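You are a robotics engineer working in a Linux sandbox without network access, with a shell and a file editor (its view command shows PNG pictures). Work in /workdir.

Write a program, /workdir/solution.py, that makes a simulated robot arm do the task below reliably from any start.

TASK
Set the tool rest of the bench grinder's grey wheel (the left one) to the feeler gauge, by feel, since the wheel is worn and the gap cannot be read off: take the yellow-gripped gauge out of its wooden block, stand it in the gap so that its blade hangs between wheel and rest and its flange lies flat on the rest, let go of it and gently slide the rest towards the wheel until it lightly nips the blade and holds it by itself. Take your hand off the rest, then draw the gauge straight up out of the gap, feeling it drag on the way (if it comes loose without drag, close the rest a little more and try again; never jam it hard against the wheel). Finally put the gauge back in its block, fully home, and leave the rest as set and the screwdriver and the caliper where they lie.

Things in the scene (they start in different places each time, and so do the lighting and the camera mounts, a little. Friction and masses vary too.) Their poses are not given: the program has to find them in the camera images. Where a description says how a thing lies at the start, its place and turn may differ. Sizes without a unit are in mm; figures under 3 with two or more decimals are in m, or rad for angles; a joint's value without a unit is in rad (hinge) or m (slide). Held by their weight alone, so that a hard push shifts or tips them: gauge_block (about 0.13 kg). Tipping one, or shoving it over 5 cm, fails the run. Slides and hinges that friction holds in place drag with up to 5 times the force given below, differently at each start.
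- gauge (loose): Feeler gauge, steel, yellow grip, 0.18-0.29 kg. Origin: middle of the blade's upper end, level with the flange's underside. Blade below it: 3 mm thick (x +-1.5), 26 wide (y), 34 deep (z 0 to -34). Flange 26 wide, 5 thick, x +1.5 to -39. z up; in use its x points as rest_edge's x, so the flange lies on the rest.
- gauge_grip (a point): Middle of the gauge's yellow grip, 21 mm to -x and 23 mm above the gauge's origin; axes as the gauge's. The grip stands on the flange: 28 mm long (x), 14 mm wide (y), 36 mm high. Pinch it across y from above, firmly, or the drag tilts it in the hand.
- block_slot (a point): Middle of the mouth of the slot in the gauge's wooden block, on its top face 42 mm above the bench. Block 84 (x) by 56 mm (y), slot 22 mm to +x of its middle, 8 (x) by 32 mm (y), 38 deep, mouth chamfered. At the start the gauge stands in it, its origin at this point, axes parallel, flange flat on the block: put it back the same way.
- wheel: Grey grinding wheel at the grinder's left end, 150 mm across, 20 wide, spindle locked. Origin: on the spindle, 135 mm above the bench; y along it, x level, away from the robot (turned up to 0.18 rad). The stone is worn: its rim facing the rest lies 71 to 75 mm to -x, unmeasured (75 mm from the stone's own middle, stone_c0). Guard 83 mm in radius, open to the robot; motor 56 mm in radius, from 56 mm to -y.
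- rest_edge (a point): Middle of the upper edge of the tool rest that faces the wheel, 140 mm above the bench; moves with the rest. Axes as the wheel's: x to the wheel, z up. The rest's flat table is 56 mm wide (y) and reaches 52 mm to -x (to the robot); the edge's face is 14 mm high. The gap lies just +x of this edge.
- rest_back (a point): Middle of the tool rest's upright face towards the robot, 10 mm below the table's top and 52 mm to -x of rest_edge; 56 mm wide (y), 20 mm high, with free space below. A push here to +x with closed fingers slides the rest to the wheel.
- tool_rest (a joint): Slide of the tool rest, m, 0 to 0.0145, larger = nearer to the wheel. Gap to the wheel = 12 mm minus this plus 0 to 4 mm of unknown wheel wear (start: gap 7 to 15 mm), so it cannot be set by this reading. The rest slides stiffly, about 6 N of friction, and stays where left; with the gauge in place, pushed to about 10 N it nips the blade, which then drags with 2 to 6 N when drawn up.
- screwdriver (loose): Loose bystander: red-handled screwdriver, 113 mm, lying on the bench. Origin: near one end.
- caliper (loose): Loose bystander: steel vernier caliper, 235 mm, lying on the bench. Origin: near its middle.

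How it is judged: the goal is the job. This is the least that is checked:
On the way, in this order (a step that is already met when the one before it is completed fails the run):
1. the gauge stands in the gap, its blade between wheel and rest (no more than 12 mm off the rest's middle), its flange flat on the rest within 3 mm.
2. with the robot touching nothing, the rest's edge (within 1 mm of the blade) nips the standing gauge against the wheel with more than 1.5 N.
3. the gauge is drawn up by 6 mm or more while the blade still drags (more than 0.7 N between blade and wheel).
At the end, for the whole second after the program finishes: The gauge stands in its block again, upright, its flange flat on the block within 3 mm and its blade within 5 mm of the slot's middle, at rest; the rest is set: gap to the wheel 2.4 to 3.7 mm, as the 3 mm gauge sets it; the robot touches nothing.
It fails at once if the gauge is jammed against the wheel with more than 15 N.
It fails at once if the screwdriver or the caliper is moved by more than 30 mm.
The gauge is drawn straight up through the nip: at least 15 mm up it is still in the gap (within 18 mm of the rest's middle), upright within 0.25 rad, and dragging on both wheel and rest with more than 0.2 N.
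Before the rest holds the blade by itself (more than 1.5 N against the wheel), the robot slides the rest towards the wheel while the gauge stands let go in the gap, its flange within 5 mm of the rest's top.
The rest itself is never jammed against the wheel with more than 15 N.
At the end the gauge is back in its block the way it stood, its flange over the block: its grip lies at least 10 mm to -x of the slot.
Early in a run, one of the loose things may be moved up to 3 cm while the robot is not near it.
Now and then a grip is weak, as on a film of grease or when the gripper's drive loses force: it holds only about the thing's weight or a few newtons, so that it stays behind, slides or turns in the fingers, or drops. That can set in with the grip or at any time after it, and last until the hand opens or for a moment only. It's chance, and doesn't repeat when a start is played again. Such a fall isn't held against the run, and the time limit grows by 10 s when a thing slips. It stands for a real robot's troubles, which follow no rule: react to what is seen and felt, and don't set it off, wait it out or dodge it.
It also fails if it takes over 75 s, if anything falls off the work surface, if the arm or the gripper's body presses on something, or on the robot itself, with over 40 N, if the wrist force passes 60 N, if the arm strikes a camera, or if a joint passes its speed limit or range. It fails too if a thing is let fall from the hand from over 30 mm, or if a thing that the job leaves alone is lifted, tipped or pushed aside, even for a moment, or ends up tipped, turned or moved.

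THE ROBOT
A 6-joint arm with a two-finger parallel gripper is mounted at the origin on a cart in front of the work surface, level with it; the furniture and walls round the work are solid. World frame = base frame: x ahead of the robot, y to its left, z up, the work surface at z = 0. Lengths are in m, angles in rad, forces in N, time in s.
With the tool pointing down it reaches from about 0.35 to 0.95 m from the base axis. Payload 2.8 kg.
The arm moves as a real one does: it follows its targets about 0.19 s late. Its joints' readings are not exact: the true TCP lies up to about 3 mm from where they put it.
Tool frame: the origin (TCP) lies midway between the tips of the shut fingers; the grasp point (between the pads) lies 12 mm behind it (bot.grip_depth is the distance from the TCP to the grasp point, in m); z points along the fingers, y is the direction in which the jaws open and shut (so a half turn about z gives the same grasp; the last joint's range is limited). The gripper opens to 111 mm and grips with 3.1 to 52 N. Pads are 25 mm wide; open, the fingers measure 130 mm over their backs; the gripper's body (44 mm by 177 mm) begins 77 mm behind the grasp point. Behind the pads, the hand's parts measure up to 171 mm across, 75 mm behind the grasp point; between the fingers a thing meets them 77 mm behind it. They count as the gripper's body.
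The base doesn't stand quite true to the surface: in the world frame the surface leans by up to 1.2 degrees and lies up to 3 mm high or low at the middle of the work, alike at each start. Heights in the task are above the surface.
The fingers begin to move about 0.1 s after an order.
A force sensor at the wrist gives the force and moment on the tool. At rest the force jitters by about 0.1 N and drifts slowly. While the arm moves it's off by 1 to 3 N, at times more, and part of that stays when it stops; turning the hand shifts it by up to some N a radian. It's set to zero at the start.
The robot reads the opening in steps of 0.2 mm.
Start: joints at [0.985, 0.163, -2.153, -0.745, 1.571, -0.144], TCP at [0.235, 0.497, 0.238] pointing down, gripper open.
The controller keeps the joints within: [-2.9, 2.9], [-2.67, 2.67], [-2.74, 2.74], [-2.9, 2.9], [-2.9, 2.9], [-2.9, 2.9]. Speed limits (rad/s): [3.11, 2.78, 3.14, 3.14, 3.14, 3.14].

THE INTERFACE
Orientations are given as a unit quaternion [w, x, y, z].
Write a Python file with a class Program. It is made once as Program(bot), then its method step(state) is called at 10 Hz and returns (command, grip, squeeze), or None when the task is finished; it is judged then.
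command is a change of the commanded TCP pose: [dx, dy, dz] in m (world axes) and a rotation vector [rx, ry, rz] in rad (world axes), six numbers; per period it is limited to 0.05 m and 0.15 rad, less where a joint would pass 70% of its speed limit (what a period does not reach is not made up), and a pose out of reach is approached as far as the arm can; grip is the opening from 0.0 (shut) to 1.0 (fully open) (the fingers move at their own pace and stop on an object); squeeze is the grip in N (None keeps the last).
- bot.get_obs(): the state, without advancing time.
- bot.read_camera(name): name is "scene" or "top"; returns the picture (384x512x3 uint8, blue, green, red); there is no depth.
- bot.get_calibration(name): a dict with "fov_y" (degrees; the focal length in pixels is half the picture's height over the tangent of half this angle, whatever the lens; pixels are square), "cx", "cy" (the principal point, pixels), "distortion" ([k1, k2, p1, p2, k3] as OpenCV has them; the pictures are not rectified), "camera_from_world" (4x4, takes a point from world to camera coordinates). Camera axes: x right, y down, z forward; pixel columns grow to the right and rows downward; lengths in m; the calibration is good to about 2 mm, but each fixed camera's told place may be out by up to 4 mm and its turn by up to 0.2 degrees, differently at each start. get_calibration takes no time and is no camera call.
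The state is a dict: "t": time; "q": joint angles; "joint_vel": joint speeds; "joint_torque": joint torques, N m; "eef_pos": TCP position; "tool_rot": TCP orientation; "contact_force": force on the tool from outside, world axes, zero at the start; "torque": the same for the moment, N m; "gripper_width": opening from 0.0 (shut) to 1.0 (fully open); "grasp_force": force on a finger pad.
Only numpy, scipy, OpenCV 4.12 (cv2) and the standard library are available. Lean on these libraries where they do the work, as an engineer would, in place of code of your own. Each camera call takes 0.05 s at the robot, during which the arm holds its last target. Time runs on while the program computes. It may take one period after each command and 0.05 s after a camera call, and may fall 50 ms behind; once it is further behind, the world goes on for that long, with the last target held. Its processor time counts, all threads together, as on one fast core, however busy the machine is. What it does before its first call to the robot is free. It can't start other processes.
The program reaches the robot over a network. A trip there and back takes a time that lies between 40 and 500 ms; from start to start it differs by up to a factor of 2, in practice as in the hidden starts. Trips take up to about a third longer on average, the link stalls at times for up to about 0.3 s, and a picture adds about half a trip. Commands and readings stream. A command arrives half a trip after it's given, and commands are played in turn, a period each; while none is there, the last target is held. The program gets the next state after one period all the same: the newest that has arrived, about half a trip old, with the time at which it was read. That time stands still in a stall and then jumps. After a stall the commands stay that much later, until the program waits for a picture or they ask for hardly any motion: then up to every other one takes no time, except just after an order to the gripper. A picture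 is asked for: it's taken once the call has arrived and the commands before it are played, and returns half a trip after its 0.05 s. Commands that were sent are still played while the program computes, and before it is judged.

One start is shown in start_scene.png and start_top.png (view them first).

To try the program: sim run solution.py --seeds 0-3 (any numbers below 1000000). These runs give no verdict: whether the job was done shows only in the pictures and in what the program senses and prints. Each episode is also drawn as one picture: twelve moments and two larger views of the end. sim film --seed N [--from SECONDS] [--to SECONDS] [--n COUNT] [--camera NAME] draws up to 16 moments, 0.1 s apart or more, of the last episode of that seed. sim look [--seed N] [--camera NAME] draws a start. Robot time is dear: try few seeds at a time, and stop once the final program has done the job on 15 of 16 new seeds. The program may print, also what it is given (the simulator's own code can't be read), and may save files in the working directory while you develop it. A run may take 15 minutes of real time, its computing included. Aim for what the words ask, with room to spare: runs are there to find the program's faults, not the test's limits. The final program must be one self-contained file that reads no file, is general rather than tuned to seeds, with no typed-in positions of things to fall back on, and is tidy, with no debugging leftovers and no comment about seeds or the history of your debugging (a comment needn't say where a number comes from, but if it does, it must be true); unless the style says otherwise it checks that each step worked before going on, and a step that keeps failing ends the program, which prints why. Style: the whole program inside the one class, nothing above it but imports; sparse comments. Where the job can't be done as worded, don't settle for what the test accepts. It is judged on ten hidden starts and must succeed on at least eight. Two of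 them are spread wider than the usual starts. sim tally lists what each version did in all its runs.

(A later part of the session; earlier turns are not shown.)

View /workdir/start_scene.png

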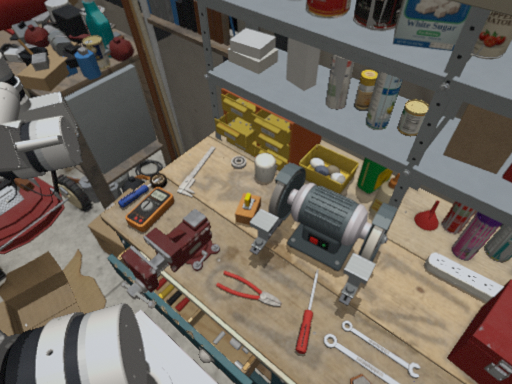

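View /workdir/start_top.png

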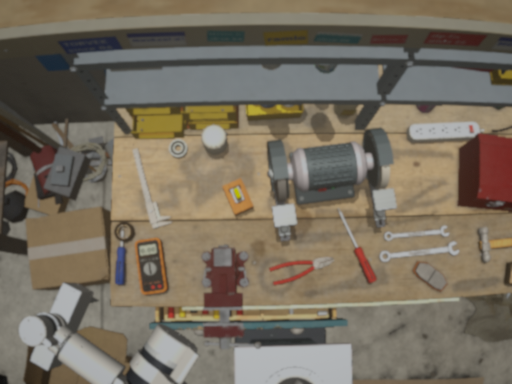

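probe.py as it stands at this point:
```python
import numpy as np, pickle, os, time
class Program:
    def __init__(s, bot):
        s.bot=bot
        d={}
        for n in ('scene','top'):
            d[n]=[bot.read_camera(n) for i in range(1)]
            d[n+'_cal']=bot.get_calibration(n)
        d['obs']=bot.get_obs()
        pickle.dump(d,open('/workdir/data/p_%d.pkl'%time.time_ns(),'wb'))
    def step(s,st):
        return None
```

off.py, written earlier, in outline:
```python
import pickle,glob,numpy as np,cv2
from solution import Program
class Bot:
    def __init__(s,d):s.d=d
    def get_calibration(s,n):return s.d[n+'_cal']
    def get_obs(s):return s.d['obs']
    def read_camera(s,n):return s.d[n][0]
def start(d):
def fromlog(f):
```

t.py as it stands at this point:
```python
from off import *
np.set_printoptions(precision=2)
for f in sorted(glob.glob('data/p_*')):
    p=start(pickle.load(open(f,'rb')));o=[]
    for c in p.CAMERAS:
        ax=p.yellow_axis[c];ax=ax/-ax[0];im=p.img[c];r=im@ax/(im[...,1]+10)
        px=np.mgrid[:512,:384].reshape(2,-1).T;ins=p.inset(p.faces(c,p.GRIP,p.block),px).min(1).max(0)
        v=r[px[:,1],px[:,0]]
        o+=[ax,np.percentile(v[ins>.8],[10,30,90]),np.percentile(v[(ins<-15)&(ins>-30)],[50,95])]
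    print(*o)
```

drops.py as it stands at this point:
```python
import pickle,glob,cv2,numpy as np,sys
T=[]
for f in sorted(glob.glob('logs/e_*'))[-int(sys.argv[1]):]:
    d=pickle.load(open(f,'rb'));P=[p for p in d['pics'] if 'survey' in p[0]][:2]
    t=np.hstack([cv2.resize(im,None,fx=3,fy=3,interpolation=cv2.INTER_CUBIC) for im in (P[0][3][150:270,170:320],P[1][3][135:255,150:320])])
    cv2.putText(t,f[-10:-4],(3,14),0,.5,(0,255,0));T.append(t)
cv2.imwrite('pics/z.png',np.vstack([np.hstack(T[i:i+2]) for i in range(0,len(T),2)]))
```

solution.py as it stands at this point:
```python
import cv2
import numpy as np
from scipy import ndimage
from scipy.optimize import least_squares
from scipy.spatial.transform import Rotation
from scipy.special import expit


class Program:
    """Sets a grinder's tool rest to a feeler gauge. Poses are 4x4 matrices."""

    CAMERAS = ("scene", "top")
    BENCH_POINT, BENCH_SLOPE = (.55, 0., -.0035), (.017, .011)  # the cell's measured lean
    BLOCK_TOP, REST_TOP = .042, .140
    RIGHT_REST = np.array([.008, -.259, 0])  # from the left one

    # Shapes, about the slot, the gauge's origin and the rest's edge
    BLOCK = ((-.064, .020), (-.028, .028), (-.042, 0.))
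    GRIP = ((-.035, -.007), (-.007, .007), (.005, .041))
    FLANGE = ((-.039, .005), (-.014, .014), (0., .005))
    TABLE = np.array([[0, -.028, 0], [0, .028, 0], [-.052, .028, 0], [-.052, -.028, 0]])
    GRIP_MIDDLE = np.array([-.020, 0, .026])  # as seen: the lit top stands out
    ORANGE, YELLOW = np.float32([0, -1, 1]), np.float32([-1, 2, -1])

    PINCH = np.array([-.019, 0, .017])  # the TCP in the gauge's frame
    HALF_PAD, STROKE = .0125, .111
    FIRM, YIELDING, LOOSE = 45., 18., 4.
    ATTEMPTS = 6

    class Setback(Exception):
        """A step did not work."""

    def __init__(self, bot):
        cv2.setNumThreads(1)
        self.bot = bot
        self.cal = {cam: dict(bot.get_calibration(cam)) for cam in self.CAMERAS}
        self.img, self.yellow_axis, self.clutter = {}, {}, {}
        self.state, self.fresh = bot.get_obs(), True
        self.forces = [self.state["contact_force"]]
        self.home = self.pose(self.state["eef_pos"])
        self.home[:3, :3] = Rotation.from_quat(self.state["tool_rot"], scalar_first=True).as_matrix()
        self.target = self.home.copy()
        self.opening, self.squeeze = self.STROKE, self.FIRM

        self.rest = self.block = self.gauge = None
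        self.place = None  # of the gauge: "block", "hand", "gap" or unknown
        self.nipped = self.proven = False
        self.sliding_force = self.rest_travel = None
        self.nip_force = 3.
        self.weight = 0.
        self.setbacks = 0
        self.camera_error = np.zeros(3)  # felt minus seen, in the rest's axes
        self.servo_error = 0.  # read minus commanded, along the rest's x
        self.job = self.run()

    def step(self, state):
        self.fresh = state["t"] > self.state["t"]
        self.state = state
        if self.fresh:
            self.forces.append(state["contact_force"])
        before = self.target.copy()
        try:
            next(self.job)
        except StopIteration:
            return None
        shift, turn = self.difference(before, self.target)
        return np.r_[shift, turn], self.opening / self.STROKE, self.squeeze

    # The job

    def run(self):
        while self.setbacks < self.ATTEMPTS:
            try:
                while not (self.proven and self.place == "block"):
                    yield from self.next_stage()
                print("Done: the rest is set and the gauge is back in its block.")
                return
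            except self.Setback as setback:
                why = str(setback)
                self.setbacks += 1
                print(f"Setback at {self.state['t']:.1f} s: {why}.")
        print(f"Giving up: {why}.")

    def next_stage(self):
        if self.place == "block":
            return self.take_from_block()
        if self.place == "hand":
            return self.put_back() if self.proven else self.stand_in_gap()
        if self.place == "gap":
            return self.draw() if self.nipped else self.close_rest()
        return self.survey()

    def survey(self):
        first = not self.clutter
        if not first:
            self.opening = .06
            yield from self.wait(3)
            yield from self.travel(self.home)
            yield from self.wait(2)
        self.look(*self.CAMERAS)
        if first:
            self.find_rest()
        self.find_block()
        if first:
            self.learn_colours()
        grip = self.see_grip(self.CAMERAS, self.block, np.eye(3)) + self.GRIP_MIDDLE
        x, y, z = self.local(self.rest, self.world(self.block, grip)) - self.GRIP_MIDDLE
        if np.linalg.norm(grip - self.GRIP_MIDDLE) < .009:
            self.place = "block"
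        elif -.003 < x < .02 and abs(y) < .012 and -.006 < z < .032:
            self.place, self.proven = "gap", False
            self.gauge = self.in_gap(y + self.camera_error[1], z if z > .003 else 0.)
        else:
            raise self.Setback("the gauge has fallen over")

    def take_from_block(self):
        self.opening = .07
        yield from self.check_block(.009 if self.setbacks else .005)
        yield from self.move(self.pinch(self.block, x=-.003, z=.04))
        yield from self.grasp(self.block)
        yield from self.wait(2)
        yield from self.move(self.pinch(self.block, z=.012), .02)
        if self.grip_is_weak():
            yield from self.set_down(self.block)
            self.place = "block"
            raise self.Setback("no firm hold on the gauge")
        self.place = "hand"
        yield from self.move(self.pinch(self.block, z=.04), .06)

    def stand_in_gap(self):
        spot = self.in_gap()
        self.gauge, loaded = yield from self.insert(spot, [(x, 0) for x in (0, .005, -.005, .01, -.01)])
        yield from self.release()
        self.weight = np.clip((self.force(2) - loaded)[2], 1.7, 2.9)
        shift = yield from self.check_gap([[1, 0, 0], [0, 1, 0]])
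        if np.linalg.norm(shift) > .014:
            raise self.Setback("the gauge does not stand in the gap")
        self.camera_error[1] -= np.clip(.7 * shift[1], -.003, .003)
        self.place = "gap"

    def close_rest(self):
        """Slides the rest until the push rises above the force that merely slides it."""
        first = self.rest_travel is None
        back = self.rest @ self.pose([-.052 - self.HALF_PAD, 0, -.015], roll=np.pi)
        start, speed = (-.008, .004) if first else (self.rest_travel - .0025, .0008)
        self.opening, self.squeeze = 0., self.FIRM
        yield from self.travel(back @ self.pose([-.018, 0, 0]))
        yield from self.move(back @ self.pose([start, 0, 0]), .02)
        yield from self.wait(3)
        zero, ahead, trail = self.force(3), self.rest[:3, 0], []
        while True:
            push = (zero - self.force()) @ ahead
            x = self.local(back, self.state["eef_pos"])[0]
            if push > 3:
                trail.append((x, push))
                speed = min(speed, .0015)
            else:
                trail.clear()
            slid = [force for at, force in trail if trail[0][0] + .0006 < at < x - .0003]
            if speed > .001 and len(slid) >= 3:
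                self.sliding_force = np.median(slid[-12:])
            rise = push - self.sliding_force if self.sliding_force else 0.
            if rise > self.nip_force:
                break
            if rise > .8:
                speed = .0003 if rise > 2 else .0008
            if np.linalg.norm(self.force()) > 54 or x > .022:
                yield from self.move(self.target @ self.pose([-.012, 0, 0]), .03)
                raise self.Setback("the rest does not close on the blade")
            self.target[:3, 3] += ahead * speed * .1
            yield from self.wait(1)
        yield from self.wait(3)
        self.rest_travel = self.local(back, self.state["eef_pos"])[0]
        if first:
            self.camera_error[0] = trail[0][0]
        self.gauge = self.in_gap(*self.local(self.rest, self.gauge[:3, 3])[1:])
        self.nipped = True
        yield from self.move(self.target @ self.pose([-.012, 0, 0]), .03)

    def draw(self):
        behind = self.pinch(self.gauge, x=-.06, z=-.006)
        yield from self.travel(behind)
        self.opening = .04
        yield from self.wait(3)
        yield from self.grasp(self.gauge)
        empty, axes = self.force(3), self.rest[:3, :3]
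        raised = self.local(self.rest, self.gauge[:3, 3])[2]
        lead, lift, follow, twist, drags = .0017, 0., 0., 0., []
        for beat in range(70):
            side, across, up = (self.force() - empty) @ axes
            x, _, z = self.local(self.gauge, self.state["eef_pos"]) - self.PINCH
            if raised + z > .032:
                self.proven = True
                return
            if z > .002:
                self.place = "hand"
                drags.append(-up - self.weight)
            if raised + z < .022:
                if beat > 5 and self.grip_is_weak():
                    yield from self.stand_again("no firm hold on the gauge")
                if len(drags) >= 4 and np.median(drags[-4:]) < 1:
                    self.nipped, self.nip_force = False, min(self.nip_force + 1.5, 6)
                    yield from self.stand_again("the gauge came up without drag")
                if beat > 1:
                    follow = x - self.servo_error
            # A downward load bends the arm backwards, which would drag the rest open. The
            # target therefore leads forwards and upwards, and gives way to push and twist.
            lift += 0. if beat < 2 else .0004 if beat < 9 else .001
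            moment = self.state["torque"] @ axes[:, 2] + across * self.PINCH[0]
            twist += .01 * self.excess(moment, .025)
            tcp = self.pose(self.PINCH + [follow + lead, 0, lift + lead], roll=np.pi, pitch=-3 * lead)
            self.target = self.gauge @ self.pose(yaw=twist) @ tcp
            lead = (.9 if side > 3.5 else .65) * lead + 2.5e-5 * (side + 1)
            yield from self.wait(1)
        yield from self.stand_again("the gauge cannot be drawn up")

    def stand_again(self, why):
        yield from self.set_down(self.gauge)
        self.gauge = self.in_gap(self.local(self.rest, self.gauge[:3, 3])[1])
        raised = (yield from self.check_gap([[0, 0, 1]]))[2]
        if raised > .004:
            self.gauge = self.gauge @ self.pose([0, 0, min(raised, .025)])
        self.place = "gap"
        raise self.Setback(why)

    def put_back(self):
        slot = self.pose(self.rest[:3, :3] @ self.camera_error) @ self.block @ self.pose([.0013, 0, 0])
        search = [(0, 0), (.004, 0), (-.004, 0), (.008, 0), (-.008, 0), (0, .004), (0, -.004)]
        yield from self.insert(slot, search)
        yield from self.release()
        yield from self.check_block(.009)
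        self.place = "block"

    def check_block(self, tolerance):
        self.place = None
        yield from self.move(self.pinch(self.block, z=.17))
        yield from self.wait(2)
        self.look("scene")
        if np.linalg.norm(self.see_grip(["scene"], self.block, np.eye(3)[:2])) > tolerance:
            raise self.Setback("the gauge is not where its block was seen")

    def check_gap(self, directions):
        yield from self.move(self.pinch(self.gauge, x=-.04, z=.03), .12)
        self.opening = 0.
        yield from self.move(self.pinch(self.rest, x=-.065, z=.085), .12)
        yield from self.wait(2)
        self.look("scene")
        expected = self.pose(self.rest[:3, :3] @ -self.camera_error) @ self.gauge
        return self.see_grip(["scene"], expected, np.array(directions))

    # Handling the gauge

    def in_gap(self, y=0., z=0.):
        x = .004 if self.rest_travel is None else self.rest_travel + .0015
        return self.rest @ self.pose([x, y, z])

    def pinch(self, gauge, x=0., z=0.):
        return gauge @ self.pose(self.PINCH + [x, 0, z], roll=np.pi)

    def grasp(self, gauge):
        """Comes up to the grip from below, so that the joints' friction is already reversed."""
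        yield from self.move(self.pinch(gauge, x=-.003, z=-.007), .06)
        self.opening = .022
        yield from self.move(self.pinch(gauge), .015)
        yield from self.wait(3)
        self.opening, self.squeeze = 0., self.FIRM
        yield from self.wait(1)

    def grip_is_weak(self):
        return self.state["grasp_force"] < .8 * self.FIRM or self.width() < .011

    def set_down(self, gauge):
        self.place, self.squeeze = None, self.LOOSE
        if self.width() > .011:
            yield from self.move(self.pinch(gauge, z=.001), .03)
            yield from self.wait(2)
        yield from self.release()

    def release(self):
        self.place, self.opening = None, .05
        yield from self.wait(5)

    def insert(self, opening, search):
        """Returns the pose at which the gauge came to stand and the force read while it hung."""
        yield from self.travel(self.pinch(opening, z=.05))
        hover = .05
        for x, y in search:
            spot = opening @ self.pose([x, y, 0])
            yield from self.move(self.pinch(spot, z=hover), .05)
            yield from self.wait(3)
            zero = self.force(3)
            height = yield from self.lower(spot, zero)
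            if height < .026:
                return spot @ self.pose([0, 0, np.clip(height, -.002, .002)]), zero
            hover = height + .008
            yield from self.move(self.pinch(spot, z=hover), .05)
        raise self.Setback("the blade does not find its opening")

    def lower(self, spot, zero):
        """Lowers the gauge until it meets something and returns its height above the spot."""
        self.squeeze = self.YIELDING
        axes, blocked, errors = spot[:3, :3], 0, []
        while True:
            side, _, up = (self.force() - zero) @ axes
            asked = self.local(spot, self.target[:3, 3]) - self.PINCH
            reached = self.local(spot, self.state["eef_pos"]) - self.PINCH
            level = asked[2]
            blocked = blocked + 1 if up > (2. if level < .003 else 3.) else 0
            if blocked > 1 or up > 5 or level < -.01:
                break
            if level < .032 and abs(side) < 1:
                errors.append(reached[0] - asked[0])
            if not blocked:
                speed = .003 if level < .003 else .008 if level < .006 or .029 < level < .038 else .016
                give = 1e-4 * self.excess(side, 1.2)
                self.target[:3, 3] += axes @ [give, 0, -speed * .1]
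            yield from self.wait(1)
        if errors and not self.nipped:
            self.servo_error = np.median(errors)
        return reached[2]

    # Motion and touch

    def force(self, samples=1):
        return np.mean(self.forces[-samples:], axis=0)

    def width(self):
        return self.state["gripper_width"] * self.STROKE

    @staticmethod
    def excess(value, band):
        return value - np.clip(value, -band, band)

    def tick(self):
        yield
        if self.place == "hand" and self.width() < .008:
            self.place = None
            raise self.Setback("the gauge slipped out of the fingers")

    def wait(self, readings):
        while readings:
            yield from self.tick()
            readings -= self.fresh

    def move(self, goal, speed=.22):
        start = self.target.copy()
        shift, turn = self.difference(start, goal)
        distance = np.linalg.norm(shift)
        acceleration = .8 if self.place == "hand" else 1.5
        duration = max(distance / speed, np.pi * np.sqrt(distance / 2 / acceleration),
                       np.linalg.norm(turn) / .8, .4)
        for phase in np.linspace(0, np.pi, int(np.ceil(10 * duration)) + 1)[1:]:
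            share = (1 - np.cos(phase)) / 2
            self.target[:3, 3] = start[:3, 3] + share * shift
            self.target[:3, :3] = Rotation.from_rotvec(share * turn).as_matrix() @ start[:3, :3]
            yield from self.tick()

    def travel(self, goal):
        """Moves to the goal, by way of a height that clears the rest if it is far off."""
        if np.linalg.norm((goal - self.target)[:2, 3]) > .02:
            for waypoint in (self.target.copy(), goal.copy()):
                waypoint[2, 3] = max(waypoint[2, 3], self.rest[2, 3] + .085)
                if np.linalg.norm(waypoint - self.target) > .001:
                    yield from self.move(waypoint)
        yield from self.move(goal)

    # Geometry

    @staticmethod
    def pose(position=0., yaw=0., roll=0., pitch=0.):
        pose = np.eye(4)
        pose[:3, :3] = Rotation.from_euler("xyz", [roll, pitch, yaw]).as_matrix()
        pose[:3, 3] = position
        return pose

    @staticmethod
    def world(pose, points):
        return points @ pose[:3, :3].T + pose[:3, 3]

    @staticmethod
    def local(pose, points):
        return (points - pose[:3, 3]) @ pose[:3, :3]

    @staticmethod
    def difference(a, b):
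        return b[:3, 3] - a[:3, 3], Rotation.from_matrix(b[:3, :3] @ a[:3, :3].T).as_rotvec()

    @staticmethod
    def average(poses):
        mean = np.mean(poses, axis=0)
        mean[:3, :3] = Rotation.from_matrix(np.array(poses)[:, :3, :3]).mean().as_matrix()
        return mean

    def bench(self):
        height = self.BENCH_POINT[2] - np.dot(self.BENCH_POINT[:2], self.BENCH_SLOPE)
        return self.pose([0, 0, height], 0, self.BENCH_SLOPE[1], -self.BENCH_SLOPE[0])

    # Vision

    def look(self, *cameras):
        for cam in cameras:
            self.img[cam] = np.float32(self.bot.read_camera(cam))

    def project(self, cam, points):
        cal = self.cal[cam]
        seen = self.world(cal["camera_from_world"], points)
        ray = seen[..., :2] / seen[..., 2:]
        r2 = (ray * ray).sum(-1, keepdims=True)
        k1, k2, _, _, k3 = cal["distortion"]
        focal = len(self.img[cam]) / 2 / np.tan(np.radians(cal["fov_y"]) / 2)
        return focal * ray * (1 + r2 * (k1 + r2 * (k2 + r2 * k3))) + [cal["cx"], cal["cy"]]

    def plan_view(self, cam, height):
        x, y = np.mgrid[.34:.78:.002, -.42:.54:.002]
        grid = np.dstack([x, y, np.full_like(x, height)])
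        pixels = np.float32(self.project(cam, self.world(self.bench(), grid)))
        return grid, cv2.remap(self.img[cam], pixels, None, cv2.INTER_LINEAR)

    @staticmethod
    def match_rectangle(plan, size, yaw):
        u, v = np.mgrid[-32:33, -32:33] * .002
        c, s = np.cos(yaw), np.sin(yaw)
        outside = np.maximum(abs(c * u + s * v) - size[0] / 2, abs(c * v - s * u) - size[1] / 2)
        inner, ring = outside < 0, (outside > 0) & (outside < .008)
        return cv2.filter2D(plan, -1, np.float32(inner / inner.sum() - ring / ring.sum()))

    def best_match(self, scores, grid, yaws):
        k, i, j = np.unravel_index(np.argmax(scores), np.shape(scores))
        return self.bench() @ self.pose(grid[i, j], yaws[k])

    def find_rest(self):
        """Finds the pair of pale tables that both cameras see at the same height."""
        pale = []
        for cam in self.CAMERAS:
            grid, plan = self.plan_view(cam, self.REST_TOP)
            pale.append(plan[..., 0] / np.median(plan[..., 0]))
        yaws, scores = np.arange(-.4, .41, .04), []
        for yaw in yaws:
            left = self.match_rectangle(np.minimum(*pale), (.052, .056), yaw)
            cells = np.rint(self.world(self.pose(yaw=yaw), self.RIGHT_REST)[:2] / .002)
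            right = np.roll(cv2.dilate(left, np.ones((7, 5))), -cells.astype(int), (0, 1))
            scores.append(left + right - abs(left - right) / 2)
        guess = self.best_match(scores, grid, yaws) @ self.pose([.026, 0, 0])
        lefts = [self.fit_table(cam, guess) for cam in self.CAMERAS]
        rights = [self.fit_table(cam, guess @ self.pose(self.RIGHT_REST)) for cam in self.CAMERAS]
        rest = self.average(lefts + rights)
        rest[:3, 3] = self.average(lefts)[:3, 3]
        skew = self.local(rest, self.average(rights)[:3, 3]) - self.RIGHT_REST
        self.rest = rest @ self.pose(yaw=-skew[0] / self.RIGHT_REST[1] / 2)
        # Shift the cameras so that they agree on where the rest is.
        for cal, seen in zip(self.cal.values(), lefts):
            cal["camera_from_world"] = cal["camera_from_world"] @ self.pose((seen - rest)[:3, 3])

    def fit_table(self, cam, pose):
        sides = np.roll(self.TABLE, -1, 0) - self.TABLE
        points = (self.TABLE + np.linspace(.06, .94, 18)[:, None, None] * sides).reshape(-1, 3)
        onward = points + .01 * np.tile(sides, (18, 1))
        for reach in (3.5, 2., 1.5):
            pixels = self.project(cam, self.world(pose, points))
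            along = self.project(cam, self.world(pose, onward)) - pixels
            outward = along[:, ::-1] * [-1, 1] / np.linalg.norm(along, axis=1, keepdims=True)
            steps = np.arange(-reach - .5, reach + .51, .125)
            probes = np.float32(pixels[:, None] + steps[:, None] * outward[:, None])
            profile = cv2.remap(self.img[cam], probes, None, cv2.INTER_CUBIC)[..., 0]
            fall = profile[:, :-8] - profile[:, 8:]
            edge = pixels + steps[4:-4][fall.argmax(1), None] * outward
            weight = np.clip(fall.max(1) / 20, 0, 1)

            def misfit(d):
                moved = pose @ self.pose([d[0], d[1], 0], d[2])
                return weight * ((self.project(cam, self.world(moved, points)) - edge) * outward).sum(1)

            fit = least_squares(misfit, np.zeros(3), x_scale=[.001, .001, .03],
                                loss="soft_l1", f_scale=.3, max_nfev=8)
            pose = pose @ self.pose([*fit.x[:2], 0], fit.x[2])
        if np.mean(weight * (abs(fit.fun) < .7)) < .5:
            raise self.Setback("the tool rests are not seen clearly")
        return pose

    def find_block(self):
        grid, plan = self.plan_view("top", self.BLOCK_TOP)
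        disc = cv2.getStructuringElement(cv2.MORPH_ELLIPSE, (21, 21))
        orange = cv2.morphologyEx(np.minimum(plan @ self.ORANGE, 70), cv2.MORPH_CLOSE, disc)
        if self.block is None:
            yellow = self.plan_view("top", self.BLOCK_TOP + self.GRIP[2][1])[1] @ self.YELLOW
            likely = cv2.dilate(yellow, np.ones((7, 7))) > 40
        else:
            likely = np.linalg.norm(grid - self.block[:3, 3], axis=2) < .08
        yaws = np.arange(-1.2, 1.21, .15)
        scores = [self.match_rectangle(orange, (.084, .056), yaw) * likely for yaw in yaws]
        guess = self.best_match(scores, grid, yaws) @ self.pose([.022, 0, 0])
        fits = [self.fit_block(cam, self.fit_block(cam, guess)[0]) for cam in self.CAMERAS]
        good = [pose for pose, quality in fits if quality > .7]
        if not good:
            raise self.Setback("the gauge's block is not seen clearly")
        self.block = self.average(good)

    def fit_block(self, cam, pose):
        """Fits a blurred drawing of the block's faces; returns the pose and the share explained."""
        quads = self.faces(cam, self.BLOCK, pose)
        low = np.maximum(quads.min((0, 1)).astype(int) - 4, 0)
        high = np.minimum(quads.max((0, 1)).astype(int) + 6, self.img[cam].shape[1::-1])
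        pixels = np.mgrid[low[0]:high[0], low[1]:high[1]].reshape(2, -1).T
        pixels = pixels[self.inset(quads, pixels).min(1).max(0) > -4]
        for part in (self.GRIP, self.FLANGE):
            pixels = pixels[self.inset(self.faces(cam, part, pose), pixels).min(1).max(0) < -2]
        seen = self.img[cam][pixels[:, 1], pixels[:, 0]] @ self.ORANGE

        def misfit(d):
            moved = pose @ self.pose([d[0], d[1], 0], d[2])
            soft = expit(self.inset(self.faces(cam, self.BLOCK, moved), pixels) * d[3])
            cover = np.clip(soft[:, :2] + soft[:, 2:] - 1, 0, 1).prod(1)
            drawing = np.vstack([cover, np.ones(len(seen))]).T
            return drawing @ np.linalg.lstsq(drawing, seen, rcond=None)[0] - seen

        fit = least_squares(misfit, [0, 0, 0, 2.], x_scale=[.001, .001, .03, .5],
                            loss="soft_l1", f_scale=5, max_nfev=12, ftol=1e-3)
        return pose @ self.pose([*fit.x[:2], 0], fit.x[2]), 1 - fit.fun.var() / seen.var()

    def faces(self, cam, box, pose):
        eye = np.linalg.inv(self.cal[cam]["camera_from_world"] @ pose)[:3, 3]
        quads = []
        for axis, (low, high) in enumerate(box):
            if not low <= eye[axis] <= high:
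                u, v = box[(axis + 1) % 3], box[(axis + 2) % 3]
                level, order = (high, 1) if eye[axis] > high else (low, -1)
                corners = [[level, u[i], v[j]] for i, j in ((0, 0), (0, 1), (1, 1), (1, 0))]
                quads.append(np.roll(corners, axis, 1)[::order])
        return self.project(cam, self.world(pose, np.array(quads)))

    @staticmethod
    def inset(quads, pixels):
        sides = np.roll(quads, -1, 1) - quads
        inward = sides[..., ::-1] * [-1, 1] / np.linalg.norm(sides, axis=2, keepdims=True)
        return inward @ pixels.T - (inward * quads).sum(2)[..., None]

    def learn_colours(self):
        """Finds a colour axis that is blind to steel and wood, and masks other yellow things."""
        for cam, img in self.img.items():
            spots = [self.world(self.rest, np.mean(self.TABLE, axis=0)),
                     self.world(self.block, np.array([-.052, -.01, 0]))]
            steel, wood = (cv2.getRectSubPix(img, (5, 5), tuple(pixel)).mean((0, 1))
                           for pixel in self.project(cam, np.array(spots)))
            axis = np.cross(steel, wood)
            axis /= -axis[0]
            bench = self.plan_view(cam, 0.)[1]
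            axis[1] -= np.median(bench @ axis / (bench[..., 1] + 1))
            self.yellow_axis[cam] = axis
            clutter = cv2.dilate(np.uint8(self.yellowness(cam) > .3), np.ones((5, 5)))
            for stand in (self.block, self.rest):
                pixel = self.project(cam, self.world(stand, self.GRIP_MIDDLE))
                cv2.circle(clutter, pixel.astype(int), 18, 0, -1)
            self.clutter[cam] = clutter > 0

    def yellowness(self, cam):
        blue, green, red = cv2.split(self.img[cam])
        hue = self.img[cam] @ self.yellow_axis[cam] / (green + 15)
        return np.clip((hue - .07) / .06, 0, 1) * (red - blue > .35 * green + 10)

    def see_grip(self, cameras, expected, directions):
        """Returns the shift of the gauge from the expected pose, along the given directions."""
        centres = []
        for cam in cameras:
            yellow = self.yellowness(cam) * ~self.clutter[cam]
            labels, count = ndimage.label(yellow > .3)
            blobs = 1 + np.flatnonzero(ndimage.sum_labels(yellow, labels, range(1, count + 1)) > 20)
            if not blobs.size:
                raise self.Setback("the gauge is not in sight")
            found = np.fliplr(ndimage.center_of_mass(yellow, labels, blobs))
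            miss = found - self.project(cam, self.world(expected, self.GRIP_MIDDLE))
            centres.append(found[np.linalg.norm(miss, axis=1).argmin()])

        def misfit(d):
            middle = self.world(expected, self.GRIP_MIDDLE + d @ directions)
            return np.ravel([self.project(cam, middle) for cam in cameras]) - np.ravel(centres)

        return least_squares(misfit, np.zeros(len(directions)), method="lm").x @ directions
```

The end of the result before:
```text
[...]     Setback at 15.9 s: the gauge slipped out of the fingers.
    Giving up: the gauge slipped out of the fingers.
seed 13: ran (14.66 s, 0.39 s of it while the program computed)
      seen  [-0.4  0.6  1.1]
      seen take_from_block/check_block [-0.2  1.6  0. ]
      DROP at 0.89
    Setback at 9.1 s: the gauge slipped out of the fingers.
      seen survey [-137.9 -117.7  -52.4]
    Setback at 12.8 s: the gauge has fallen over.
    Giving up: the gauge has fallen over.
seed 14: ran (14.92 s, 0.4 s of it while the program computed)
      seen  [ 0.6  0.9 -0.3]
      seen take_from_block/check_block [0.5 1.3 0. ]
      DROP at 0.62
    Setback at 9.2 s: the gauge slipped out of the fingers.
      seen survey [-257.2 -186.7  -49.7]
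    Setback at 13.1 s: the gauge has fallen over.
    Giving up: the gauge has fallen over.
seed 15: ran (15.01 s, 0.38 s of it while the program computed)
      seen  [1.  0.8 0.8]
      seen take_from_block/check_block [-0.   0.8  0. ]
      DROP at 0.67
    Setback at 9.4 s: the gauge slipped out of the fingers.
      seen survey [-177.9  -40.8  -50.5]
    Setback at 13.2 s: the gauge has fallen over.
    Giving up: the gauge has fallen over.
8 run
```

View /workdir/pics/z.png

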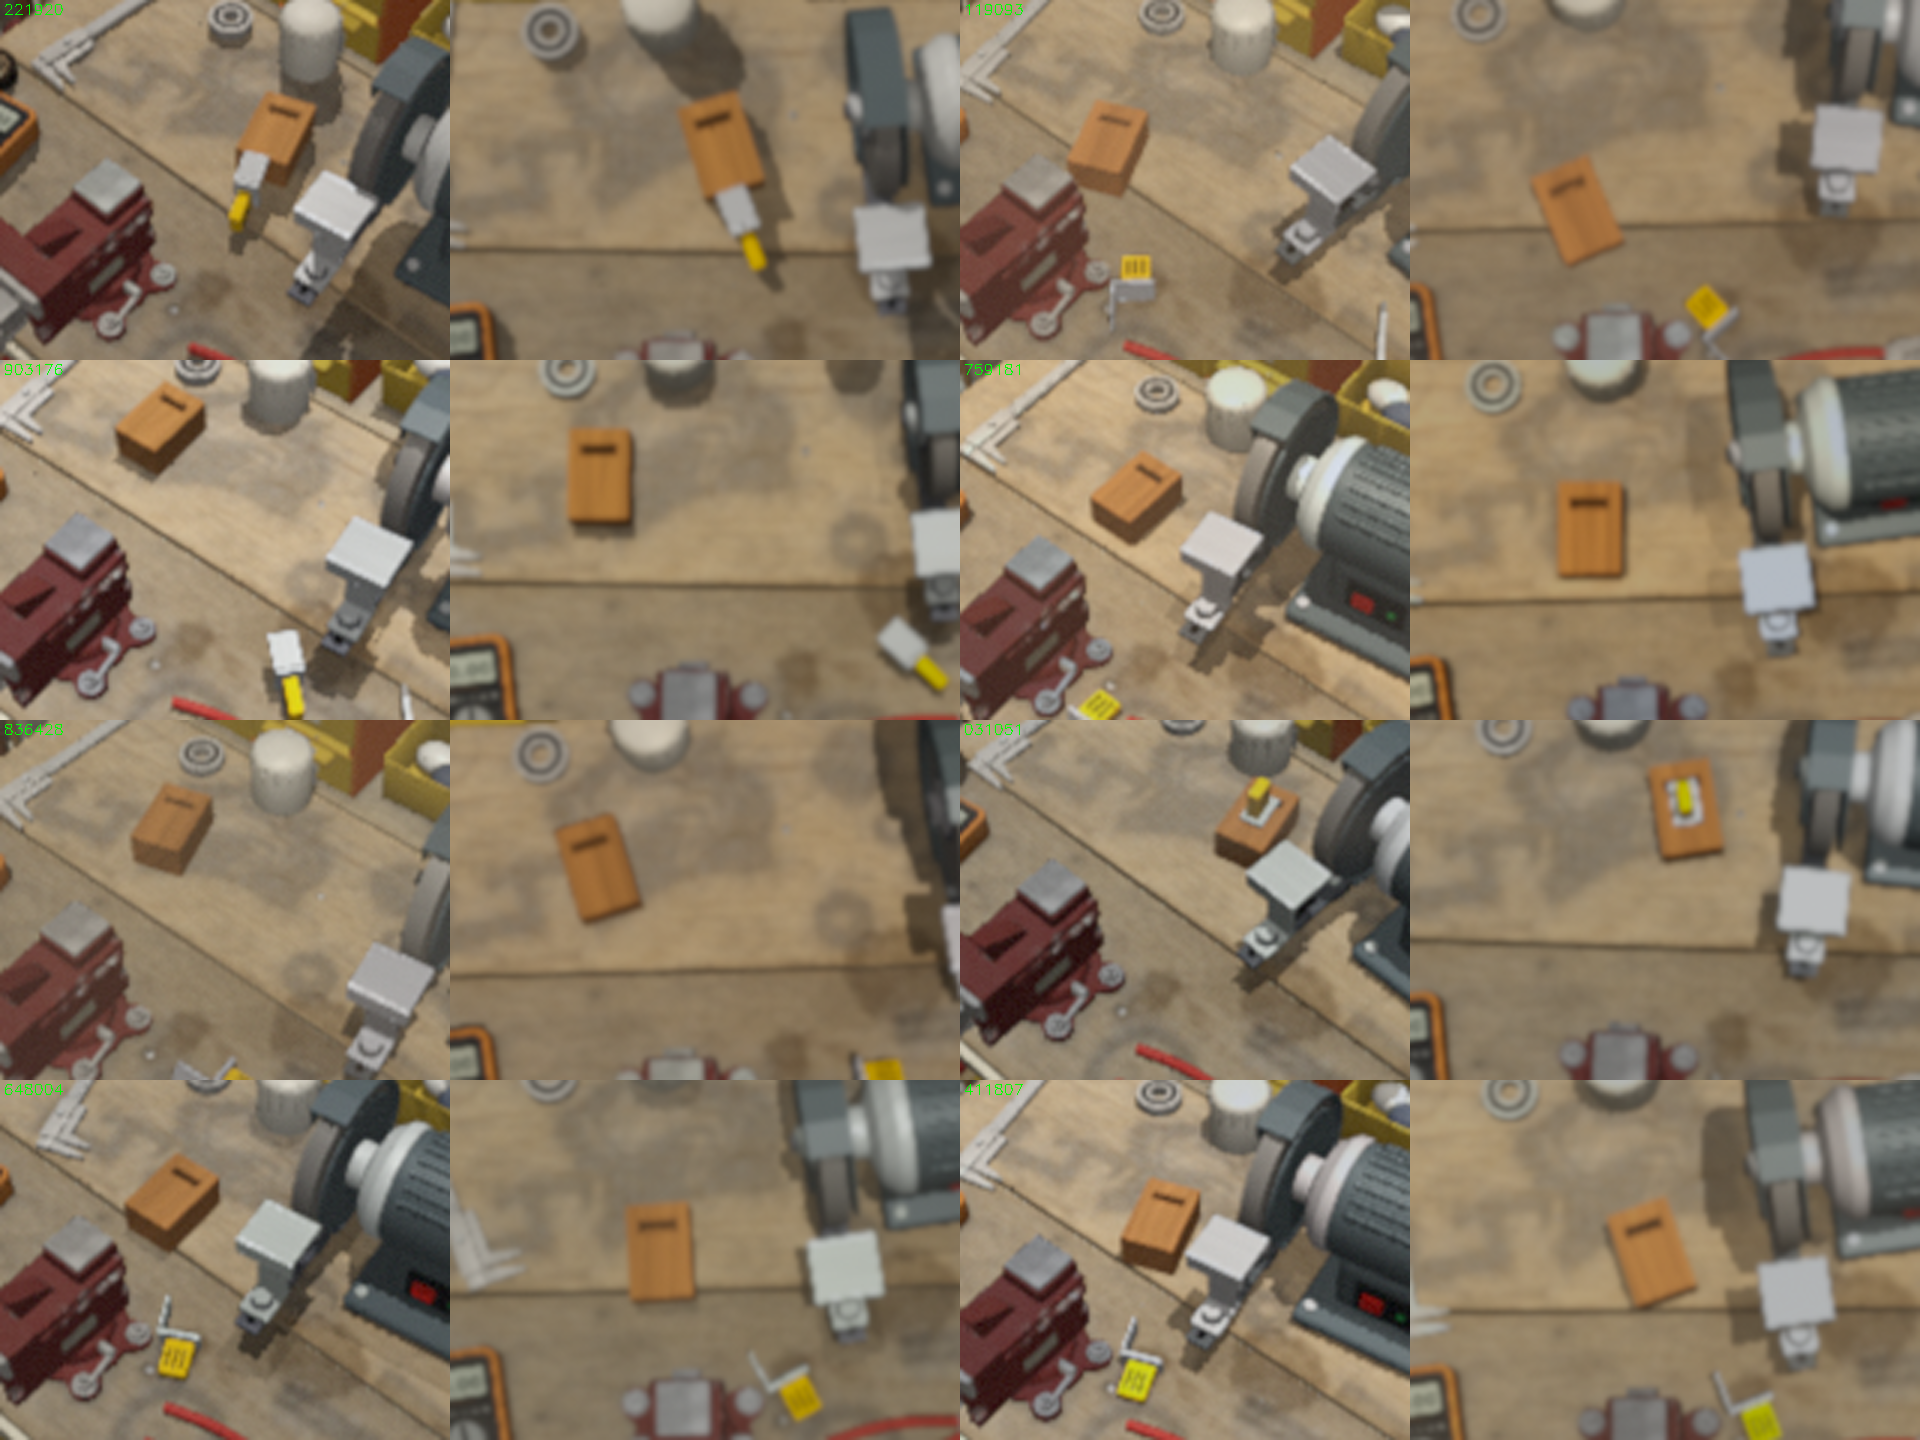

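```bash
cd /workdir; cat > ed.py <<'E'
s=open('solution.py').read()
def rep(a,b):
    global s
    assert s.count(a)==1,(s.count(a),a); s=s.replace(a,b)
def span(a,b,new):
    global s
    i=s.index(a);j=s.index(b,i);s=s[:i]+new+s[j:]
def save(): open('solution.py','w').write(s)
E
python3 - <<'E'
from ed import *
span("        grip = self.see_grip(self.CAMERAS","    def take_from_block",'''        x, y, z = self.see_grip(self.CAMERAS, self.rest, "xyz")
        # The grinder can hide the block from the side, so that view only vetoes a near miss.
        if self.off_block("top") < .009 and not .014 < self.off_block("scene") < .03:
            self.place = "block"
        elif -.003 < x < .02 and abs(y) < .012 and -.006 < z < .032:
            self.place, self.proven = "gap", False
            self.gauge = self.in_gap(y + self.camera_error[1], z if z > .004 else 0.)
        else:
            raise self.Setback("the gauge stands neither in its block nor in the gap")

''')
rep("        yield from self.check_block(.009 if self.setbacks else .005)\n",'''        yield from self.look_at_block()
        if not self.setbacks and self.off_block("scene") > .005:
            raise self.Setback("the gauge is not where it was seen")
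''')
span("        yield from self.check_block(.009)","    def check_gap",'''        yield from self.look_at_block()
        if self.off_block("scene") > .009:
            raise self.Setback("the gauge is not seen in its block")
        self.place = "block"

    def look_at_block(self):
        self.place = None
        yield from self.move(self.pinch(self.block, z=.17))
        yield from self.wait(2)
        self.look("scene")

''')
rep("self.check_gap([[1, 0, 0], [0, 1, 0]])",'self.look_at_gap("xy")')
rep("self.check_gap([[0, 0, 1]])",'self.look_at_gap("z")')
rep('''        if raised > .004:
            self.gauge = self.gauge @ self.pose([0, 0, min(raised, .025)])
        self.place = "gap"
''','''        if -.008 < raised < .03:
            self.place = "gap"
            self.gauge = self.gauge @ self.pose([0, 0, raised if raised > .004 else 0.])
''')
rep("def check_gap(self, directions)","def look_at_gap(self, axes)")
rep("expected, np.array(directions))","expected, axes)")
rep('''    def see_grip(self, cameras, expected, directions):
        """Returns the shift of the gauge from the expected pose, along the given directions."""
        centres = []
''','''    def off_block(self, cam):
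        return np.linalg.norm(self.see_grip([cam], self.block, "xy"))

    def see_grip(self, cameras, expected, axes):
        """Returns the gauge's shift along the named axes of a pose, infinite if it is not seen."""
        directions, centres = np.eye(3)[["xyz".index(axis) for axis in axes]], []
''')
rep('raise self.Setback("the gauge is not in sight")','return np.full(3, np.inf)')
span("        fits = [self.fit_block(","    def fit_block",'''        above, quality = self.fit_block("top", self.fit_block("top", guess)[0])
        if quality < .6:
            raise self.Setback("the gauge's block is not seen clearly")
        aside = self.fit_block("scene", above)[0]
        shift, turn = np.linalg.norm(self.difference(above, aside), axis=1)
        self.block = self.average([above, aside]) if shift < .003 and turn < .03 else above

''')
span("    def move(self","    # Geometry",'''    def move(self, goal, speed=.22, via=()):
        """Runs eased legs, each starting as the one before it tails off."""
        poses = [self.target.copy(), *via, goal]
        legs, begin, end = [], 0., 0.
        for shift, turn in map(self.difference, poses, poses[1:]):
            distance = np.linalg.norm(shift)
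            duration = max(distance / speed, 2.1 * np.sqrt(distance), np.linalg.norm(turn) / .8,
                           .01 if via else .4)
            legs.append((begin, duration, shift, turn))
            end = max(end, begin + duration)
            begin += .7 * duration
        for now in np.arange(.1, end + .099, .1):
            self.target = poses[0].copy()
            for begin, duration, shift, turn in legs:
                share = (1 - np.cos(np.pi * np.clip((now - begin) / duration, 0, 1))) / 2
                self.target[:3, 3] += share * shift
                self.target[:3, :3] = Rotation.from_rotvec(share * turn).as_matrix() @ self.target[:3, :3]
            yield from self.tick()

    def travel(self, goal):
        """Moves to the goal, by way of a height that clears the rest if it is far off."""
        far = np.linalg.norm((goal - self.target)[:2, 3]) > .025
        via = [self.target.copy(), goal.copy()] if far else []
        for waypoint in via:
            waypoint[2, 3] = max(waypoint[2, 3], self.rest[2, 3] + .085)
        yield from self.move(goal, .28, via)

''')
span("        yield from self.travel(self.pinch(opening","        raise self.Setback(\"the blade does not",'''        hover = .05
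        for x, y in search:
            spot = opening @ self.pose([x, y, 0])
            yield from self.travel(self.pinch(spot, z=hover))
            yield from self.wait(6)
            zero = self.force(3)
            height = yield from self.lower(spot, zero)
            if height < .026:
                return spot, zero
            hover = height + .008
            yield from self.move(self.pinch(spot, z=hover), .05)
''')
rep("""        self.gauge, loaded = yield from self.insert(spot,""","""        loaded = yield from self.insert(self.gauge,""")
rep("        spot = self.in_gap()\n","        self.gauge = self.in_gap()\n")
rep("return spot, zero","return zero")
rep("Returns the pose at which the gauge came to stand and the force read while it hung.","Feels for the opening and seats the gauge; returns the force read while it hung free.")
save()
E
sim run probe.py --seeds 100-131 | tail -1
cat > t.py <<'E'
from off import *
import time
yaw=lambda P:np.arctan2(P[1,0],P[0,0]);G=[];T=[]
ps=[start(pickle.load(open(f,'rb'))) for f in sorted(glob.glob('data/p_*'))]+[fromlog(f)[1] for f in sorted(glob.glob('logs/e_*'))[-4:]]
for p in ps:
    a,q=p.fit_block('top',p.block);b,q2=p.fit_block('scene',a)
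    G.append(np.r_[p.block[:2,3],yaw(p.block),p.rest[:2,3],yaw(p.rest),q/10,q2/10,(b-a)[:2,3],yaw(b)-yaw(a),p.off_block('top'),p.off_block('scene')]*1e3)
    im=cv2.resize(p.img['top'][130:240,140:330],None,fx=5/3,fy=5/3).astype('u1')
    for Q in(p.project('top',p.world(p.rest,p.TABLE)),p.faces('top',p.BLOCK,p.block)[-1]):
        cv2.polylines(im,[(((Q-[140,130]+.5)*5/3-.5)*16).astype('i')],True,(255,0,0),1,cv2.LINE_AA,4)
    T.append(im)
print(np.array(G));cv2.imwrite('pics/z.png',np.vstack([np.hstack(T[i:i+6]) for i in range(0,48,6)]))
E
python3 t.py
```

View /workdir/pics/z.png

```text
32 run
[[ 565.4  266.3  344.1  568.2  -13.8 -181.5   96.6   93.9   -0.3    0.6    1.9    1.6    0.5]
 [ 610.6  326.6 -385.3  515.9   49.   157.1   96.5   92.9    0.5    1.4   -4.5    1.7    0.7]
 [ 517.6  206.6  347.2  540.3    4.    96.8   97.8   77.9    0.3   -0.8    2.7    1.2    1.6]
 [ 577.5  268.6  277.6  518.5   54.6   66.8   90.    88.3   -0.5   -1.    12.4    1.8    0.4]
 [ 577.4  213.9   25.   573.5   16.9 -156.6   96.3   95.    -1.2   -1.5  -12.1    1.6    2. ]
 [ 549.8  302.3  -57.   528.8   38.9  130.8   98.5   97.    -0.5   -0.3    4.6    3.3    2.1]
 [ 581.9  125.1 -302.2  548.2  -13.1  -53.7   97.3   95.4    0.4   -0.8    2.6    1.3    2. ]
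 [ 514.2  263.6  -23.7  553.9   63.1 -102.4   98.    80.5   -0.9    0.6   30.4    1.8    1.7]
 [ 579.4  217.   -19.2  518.8   57.6   95.7   97.2   93.9    0.2   -1.2   -3.9    0.6    2.4]
 [ 530.8  225.7  365.   575.3  -22.5 -131.2   97.7   90.9    0.5    0.3   -0.8    0.2    0.7]
 [ 604.5  154.4  319.   512.2    4.3   93.7   92.3   91.8   -0.5   -0.5   -4.4    1.4    0.9]
 [ 616.2  269.2  -52.3  543.8  -31.    92.6   97.2   94.8    0.4    1.    -4.     2.     1.3]
 [ 610.   151.9 -209.8  532.9   21.7  -76.9   97.7   92.2   -0.6   -1.2   -2.4    0.5    1.1]
 [ 513.5  171.5  -52.5  512.2  -42.1  122.1   97.6   90.2   -0.3   -1.5  -11.4    1.2    1.2]
 [ 556.8  217.6 -226.6  551.7  -15.7   32.3   97.6   95.1   -1.4   -1.1   -7.2    2.9    1.4]
 [ 586.9  228.1  124.1  557.3   41.5  -38.6   96.9   94.4    0.3   -1.9  -11.1    2.5    1.5]
 [ 561.5  206.5 -164.5  557.4    4.4  -19.2   98.    95.6   -0.1   -0.9   -0.9    2.     0.2]
 [ 525.9  297.2 -176.9  543.7   71.    -1.5   97.6   87.9   -2.7   -1.4   -5.3    1.3    2.5]
 [ 498.7  298.7  245.5  533.6   -9.2   78.8   96.9   78.7    0.4   -1.6  -27.1    2.8    1.3]
 [ 587.3  190.1 -347.   562.   -55.9  -24.9   89.9   92.4   -0.7    0.8   -8.8    0.5    1.9]
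 [ 591.7  203.1  401.7  545.3   51.3  -65.9   96.6   93.5    1.     0.1    2.6    1.6    1.7]
 [ 522.1  251.7   88.7  556.9   22.8  -52.6   96.9   82.7    0.4   -0.4  -18.6    1.6    0.8]
 [ 529.2  251.2 -236.4  573.1   65.4 -146.7   94.9   87.1    1.1    2.8   -0.3    2.     2.8]
 [ 521.4  188.3 -106.   520.8   50.6  101.1   91.9   87.6    0.6   -0.4   -4.3    1.5    0.8]
 [ 579.3  238.8  183.1  542.2   62.7 -173.9   93.3   92.2   -1.1   -2.1   -0.8    1.7    0.7]
 [ 534.3  288.9  164.5  513.6  -42.9   34.6   98.6   92.1   -0.4   -0.1   -0.5    0.7    1. ]
 [ 571.8  146.6  -59.   529.2    4.4  114.8   97.6   95.5   -0.9   -0.9    6.9    1.2    1. ]
 [ 585.   169.5 -126.   543.1  -10.1 -175.9   97.3   95.    -0.     0.2   -5.1    0.5    1.4]
 [ 617.6  197.8    3.1  500.1  -71.5  125.5   97.9   93.1   -0.5    0.5    6.1    1.6    1.7]
 [ 651.    85.2 -392.1  501.   -13.4   74.6   86.1   77.3   -4.7   27.8  791.7    4.1    1.9]
 [ 613.4  256.5  387.5  574.6   44.4 -136.6   98.    94.5   -0.1   -0.3    4.6    2.8    1.7]
 [ 506.9  289.4  302.2  563.4   67.9 -105.4   98.3   81.5   -1.1   -3.4   -4.2    0.1    1.9]
 [ 519.4  281.5 -380.6  526.6   18.2   49.5   98.    88.6    0.     0.1   -3.2    2.2    1.1]
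 [ 584.5  257.8  117.2  545.6  -62.1   50.4   96.6   93.1    0.3   -0.2   -1.3    2.5    2. ]
 [ 509.3  260.2 -103.5  507.8   35.3  116.5   97.2   79.5   -0.1    0.2   14.8    2.6    1. ]
 [ 587.   141.6  295.7  559.9  -43.3 -120.    92.7   91.9   -0.5   -1.1    3.2    0.1    0.4]
 [ 666.6  119.4   -1.1  549.7   63.1  -23.7   94.8   58.3   26.6   26.4 -108.3    1.4    inf]
 [ 560.7  216.4 -307.6  564.4   10.8 -114.1   97.4   95.5    0.1   -1.7   -8.2    3.3    2. ]
 [ 583.4  255.6 -301.5  494.5   45.7  170.6   95.9   94.     0.8    0.7   -8.9    2.1    1.8]
 [ 607.6  204.6 -363.7  496.5  -47.9  140.7   97.1   95.8   -1.3   -0.9    3.4    2.2    0.6]
 [ 518.9  161.   284.8  509.6   19.4   41.    98.2   95.9    1.    -1.    -9.2    0.6    0.8]
 [ 658.5  115.8 -168.2  514.4  -45.4  134.9   94.5   93.9    0.7   -0.6   -3.3    1.1    1.1]
 [ 617.1  288.6  309.2  558.2   26.6 -125.9   95.8   91.6    1.4   -0.9    3.3    2.6    1.3]
 [ 530.5  196.4 -403.1  538.3  -46.   -41.    97.3   96.5    0.2   -1.1   -0.4    2.4    0.9]
 [ 608.4  257.6  213.7  525.7  -65.9  128.8   97.2   94.6    1.7    1.     2.7    1.     1. ]
 [ 642.2  138.8  194.8  547.2   17.9  -81.7   98.4   81.8   -1.5   -9.7  -77.9    2.     2.4]
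 [ 550.3  206.    41.1  522.3   47.4  127.7   97.7   95.9    0.4   -0.3    2.7    0.7    1.4]
 [ 564.   182.6  333.8  516.2   53.4  122.8   97.6   90.     1.7   -0.3   -4.9    1.4    2. ]]
```

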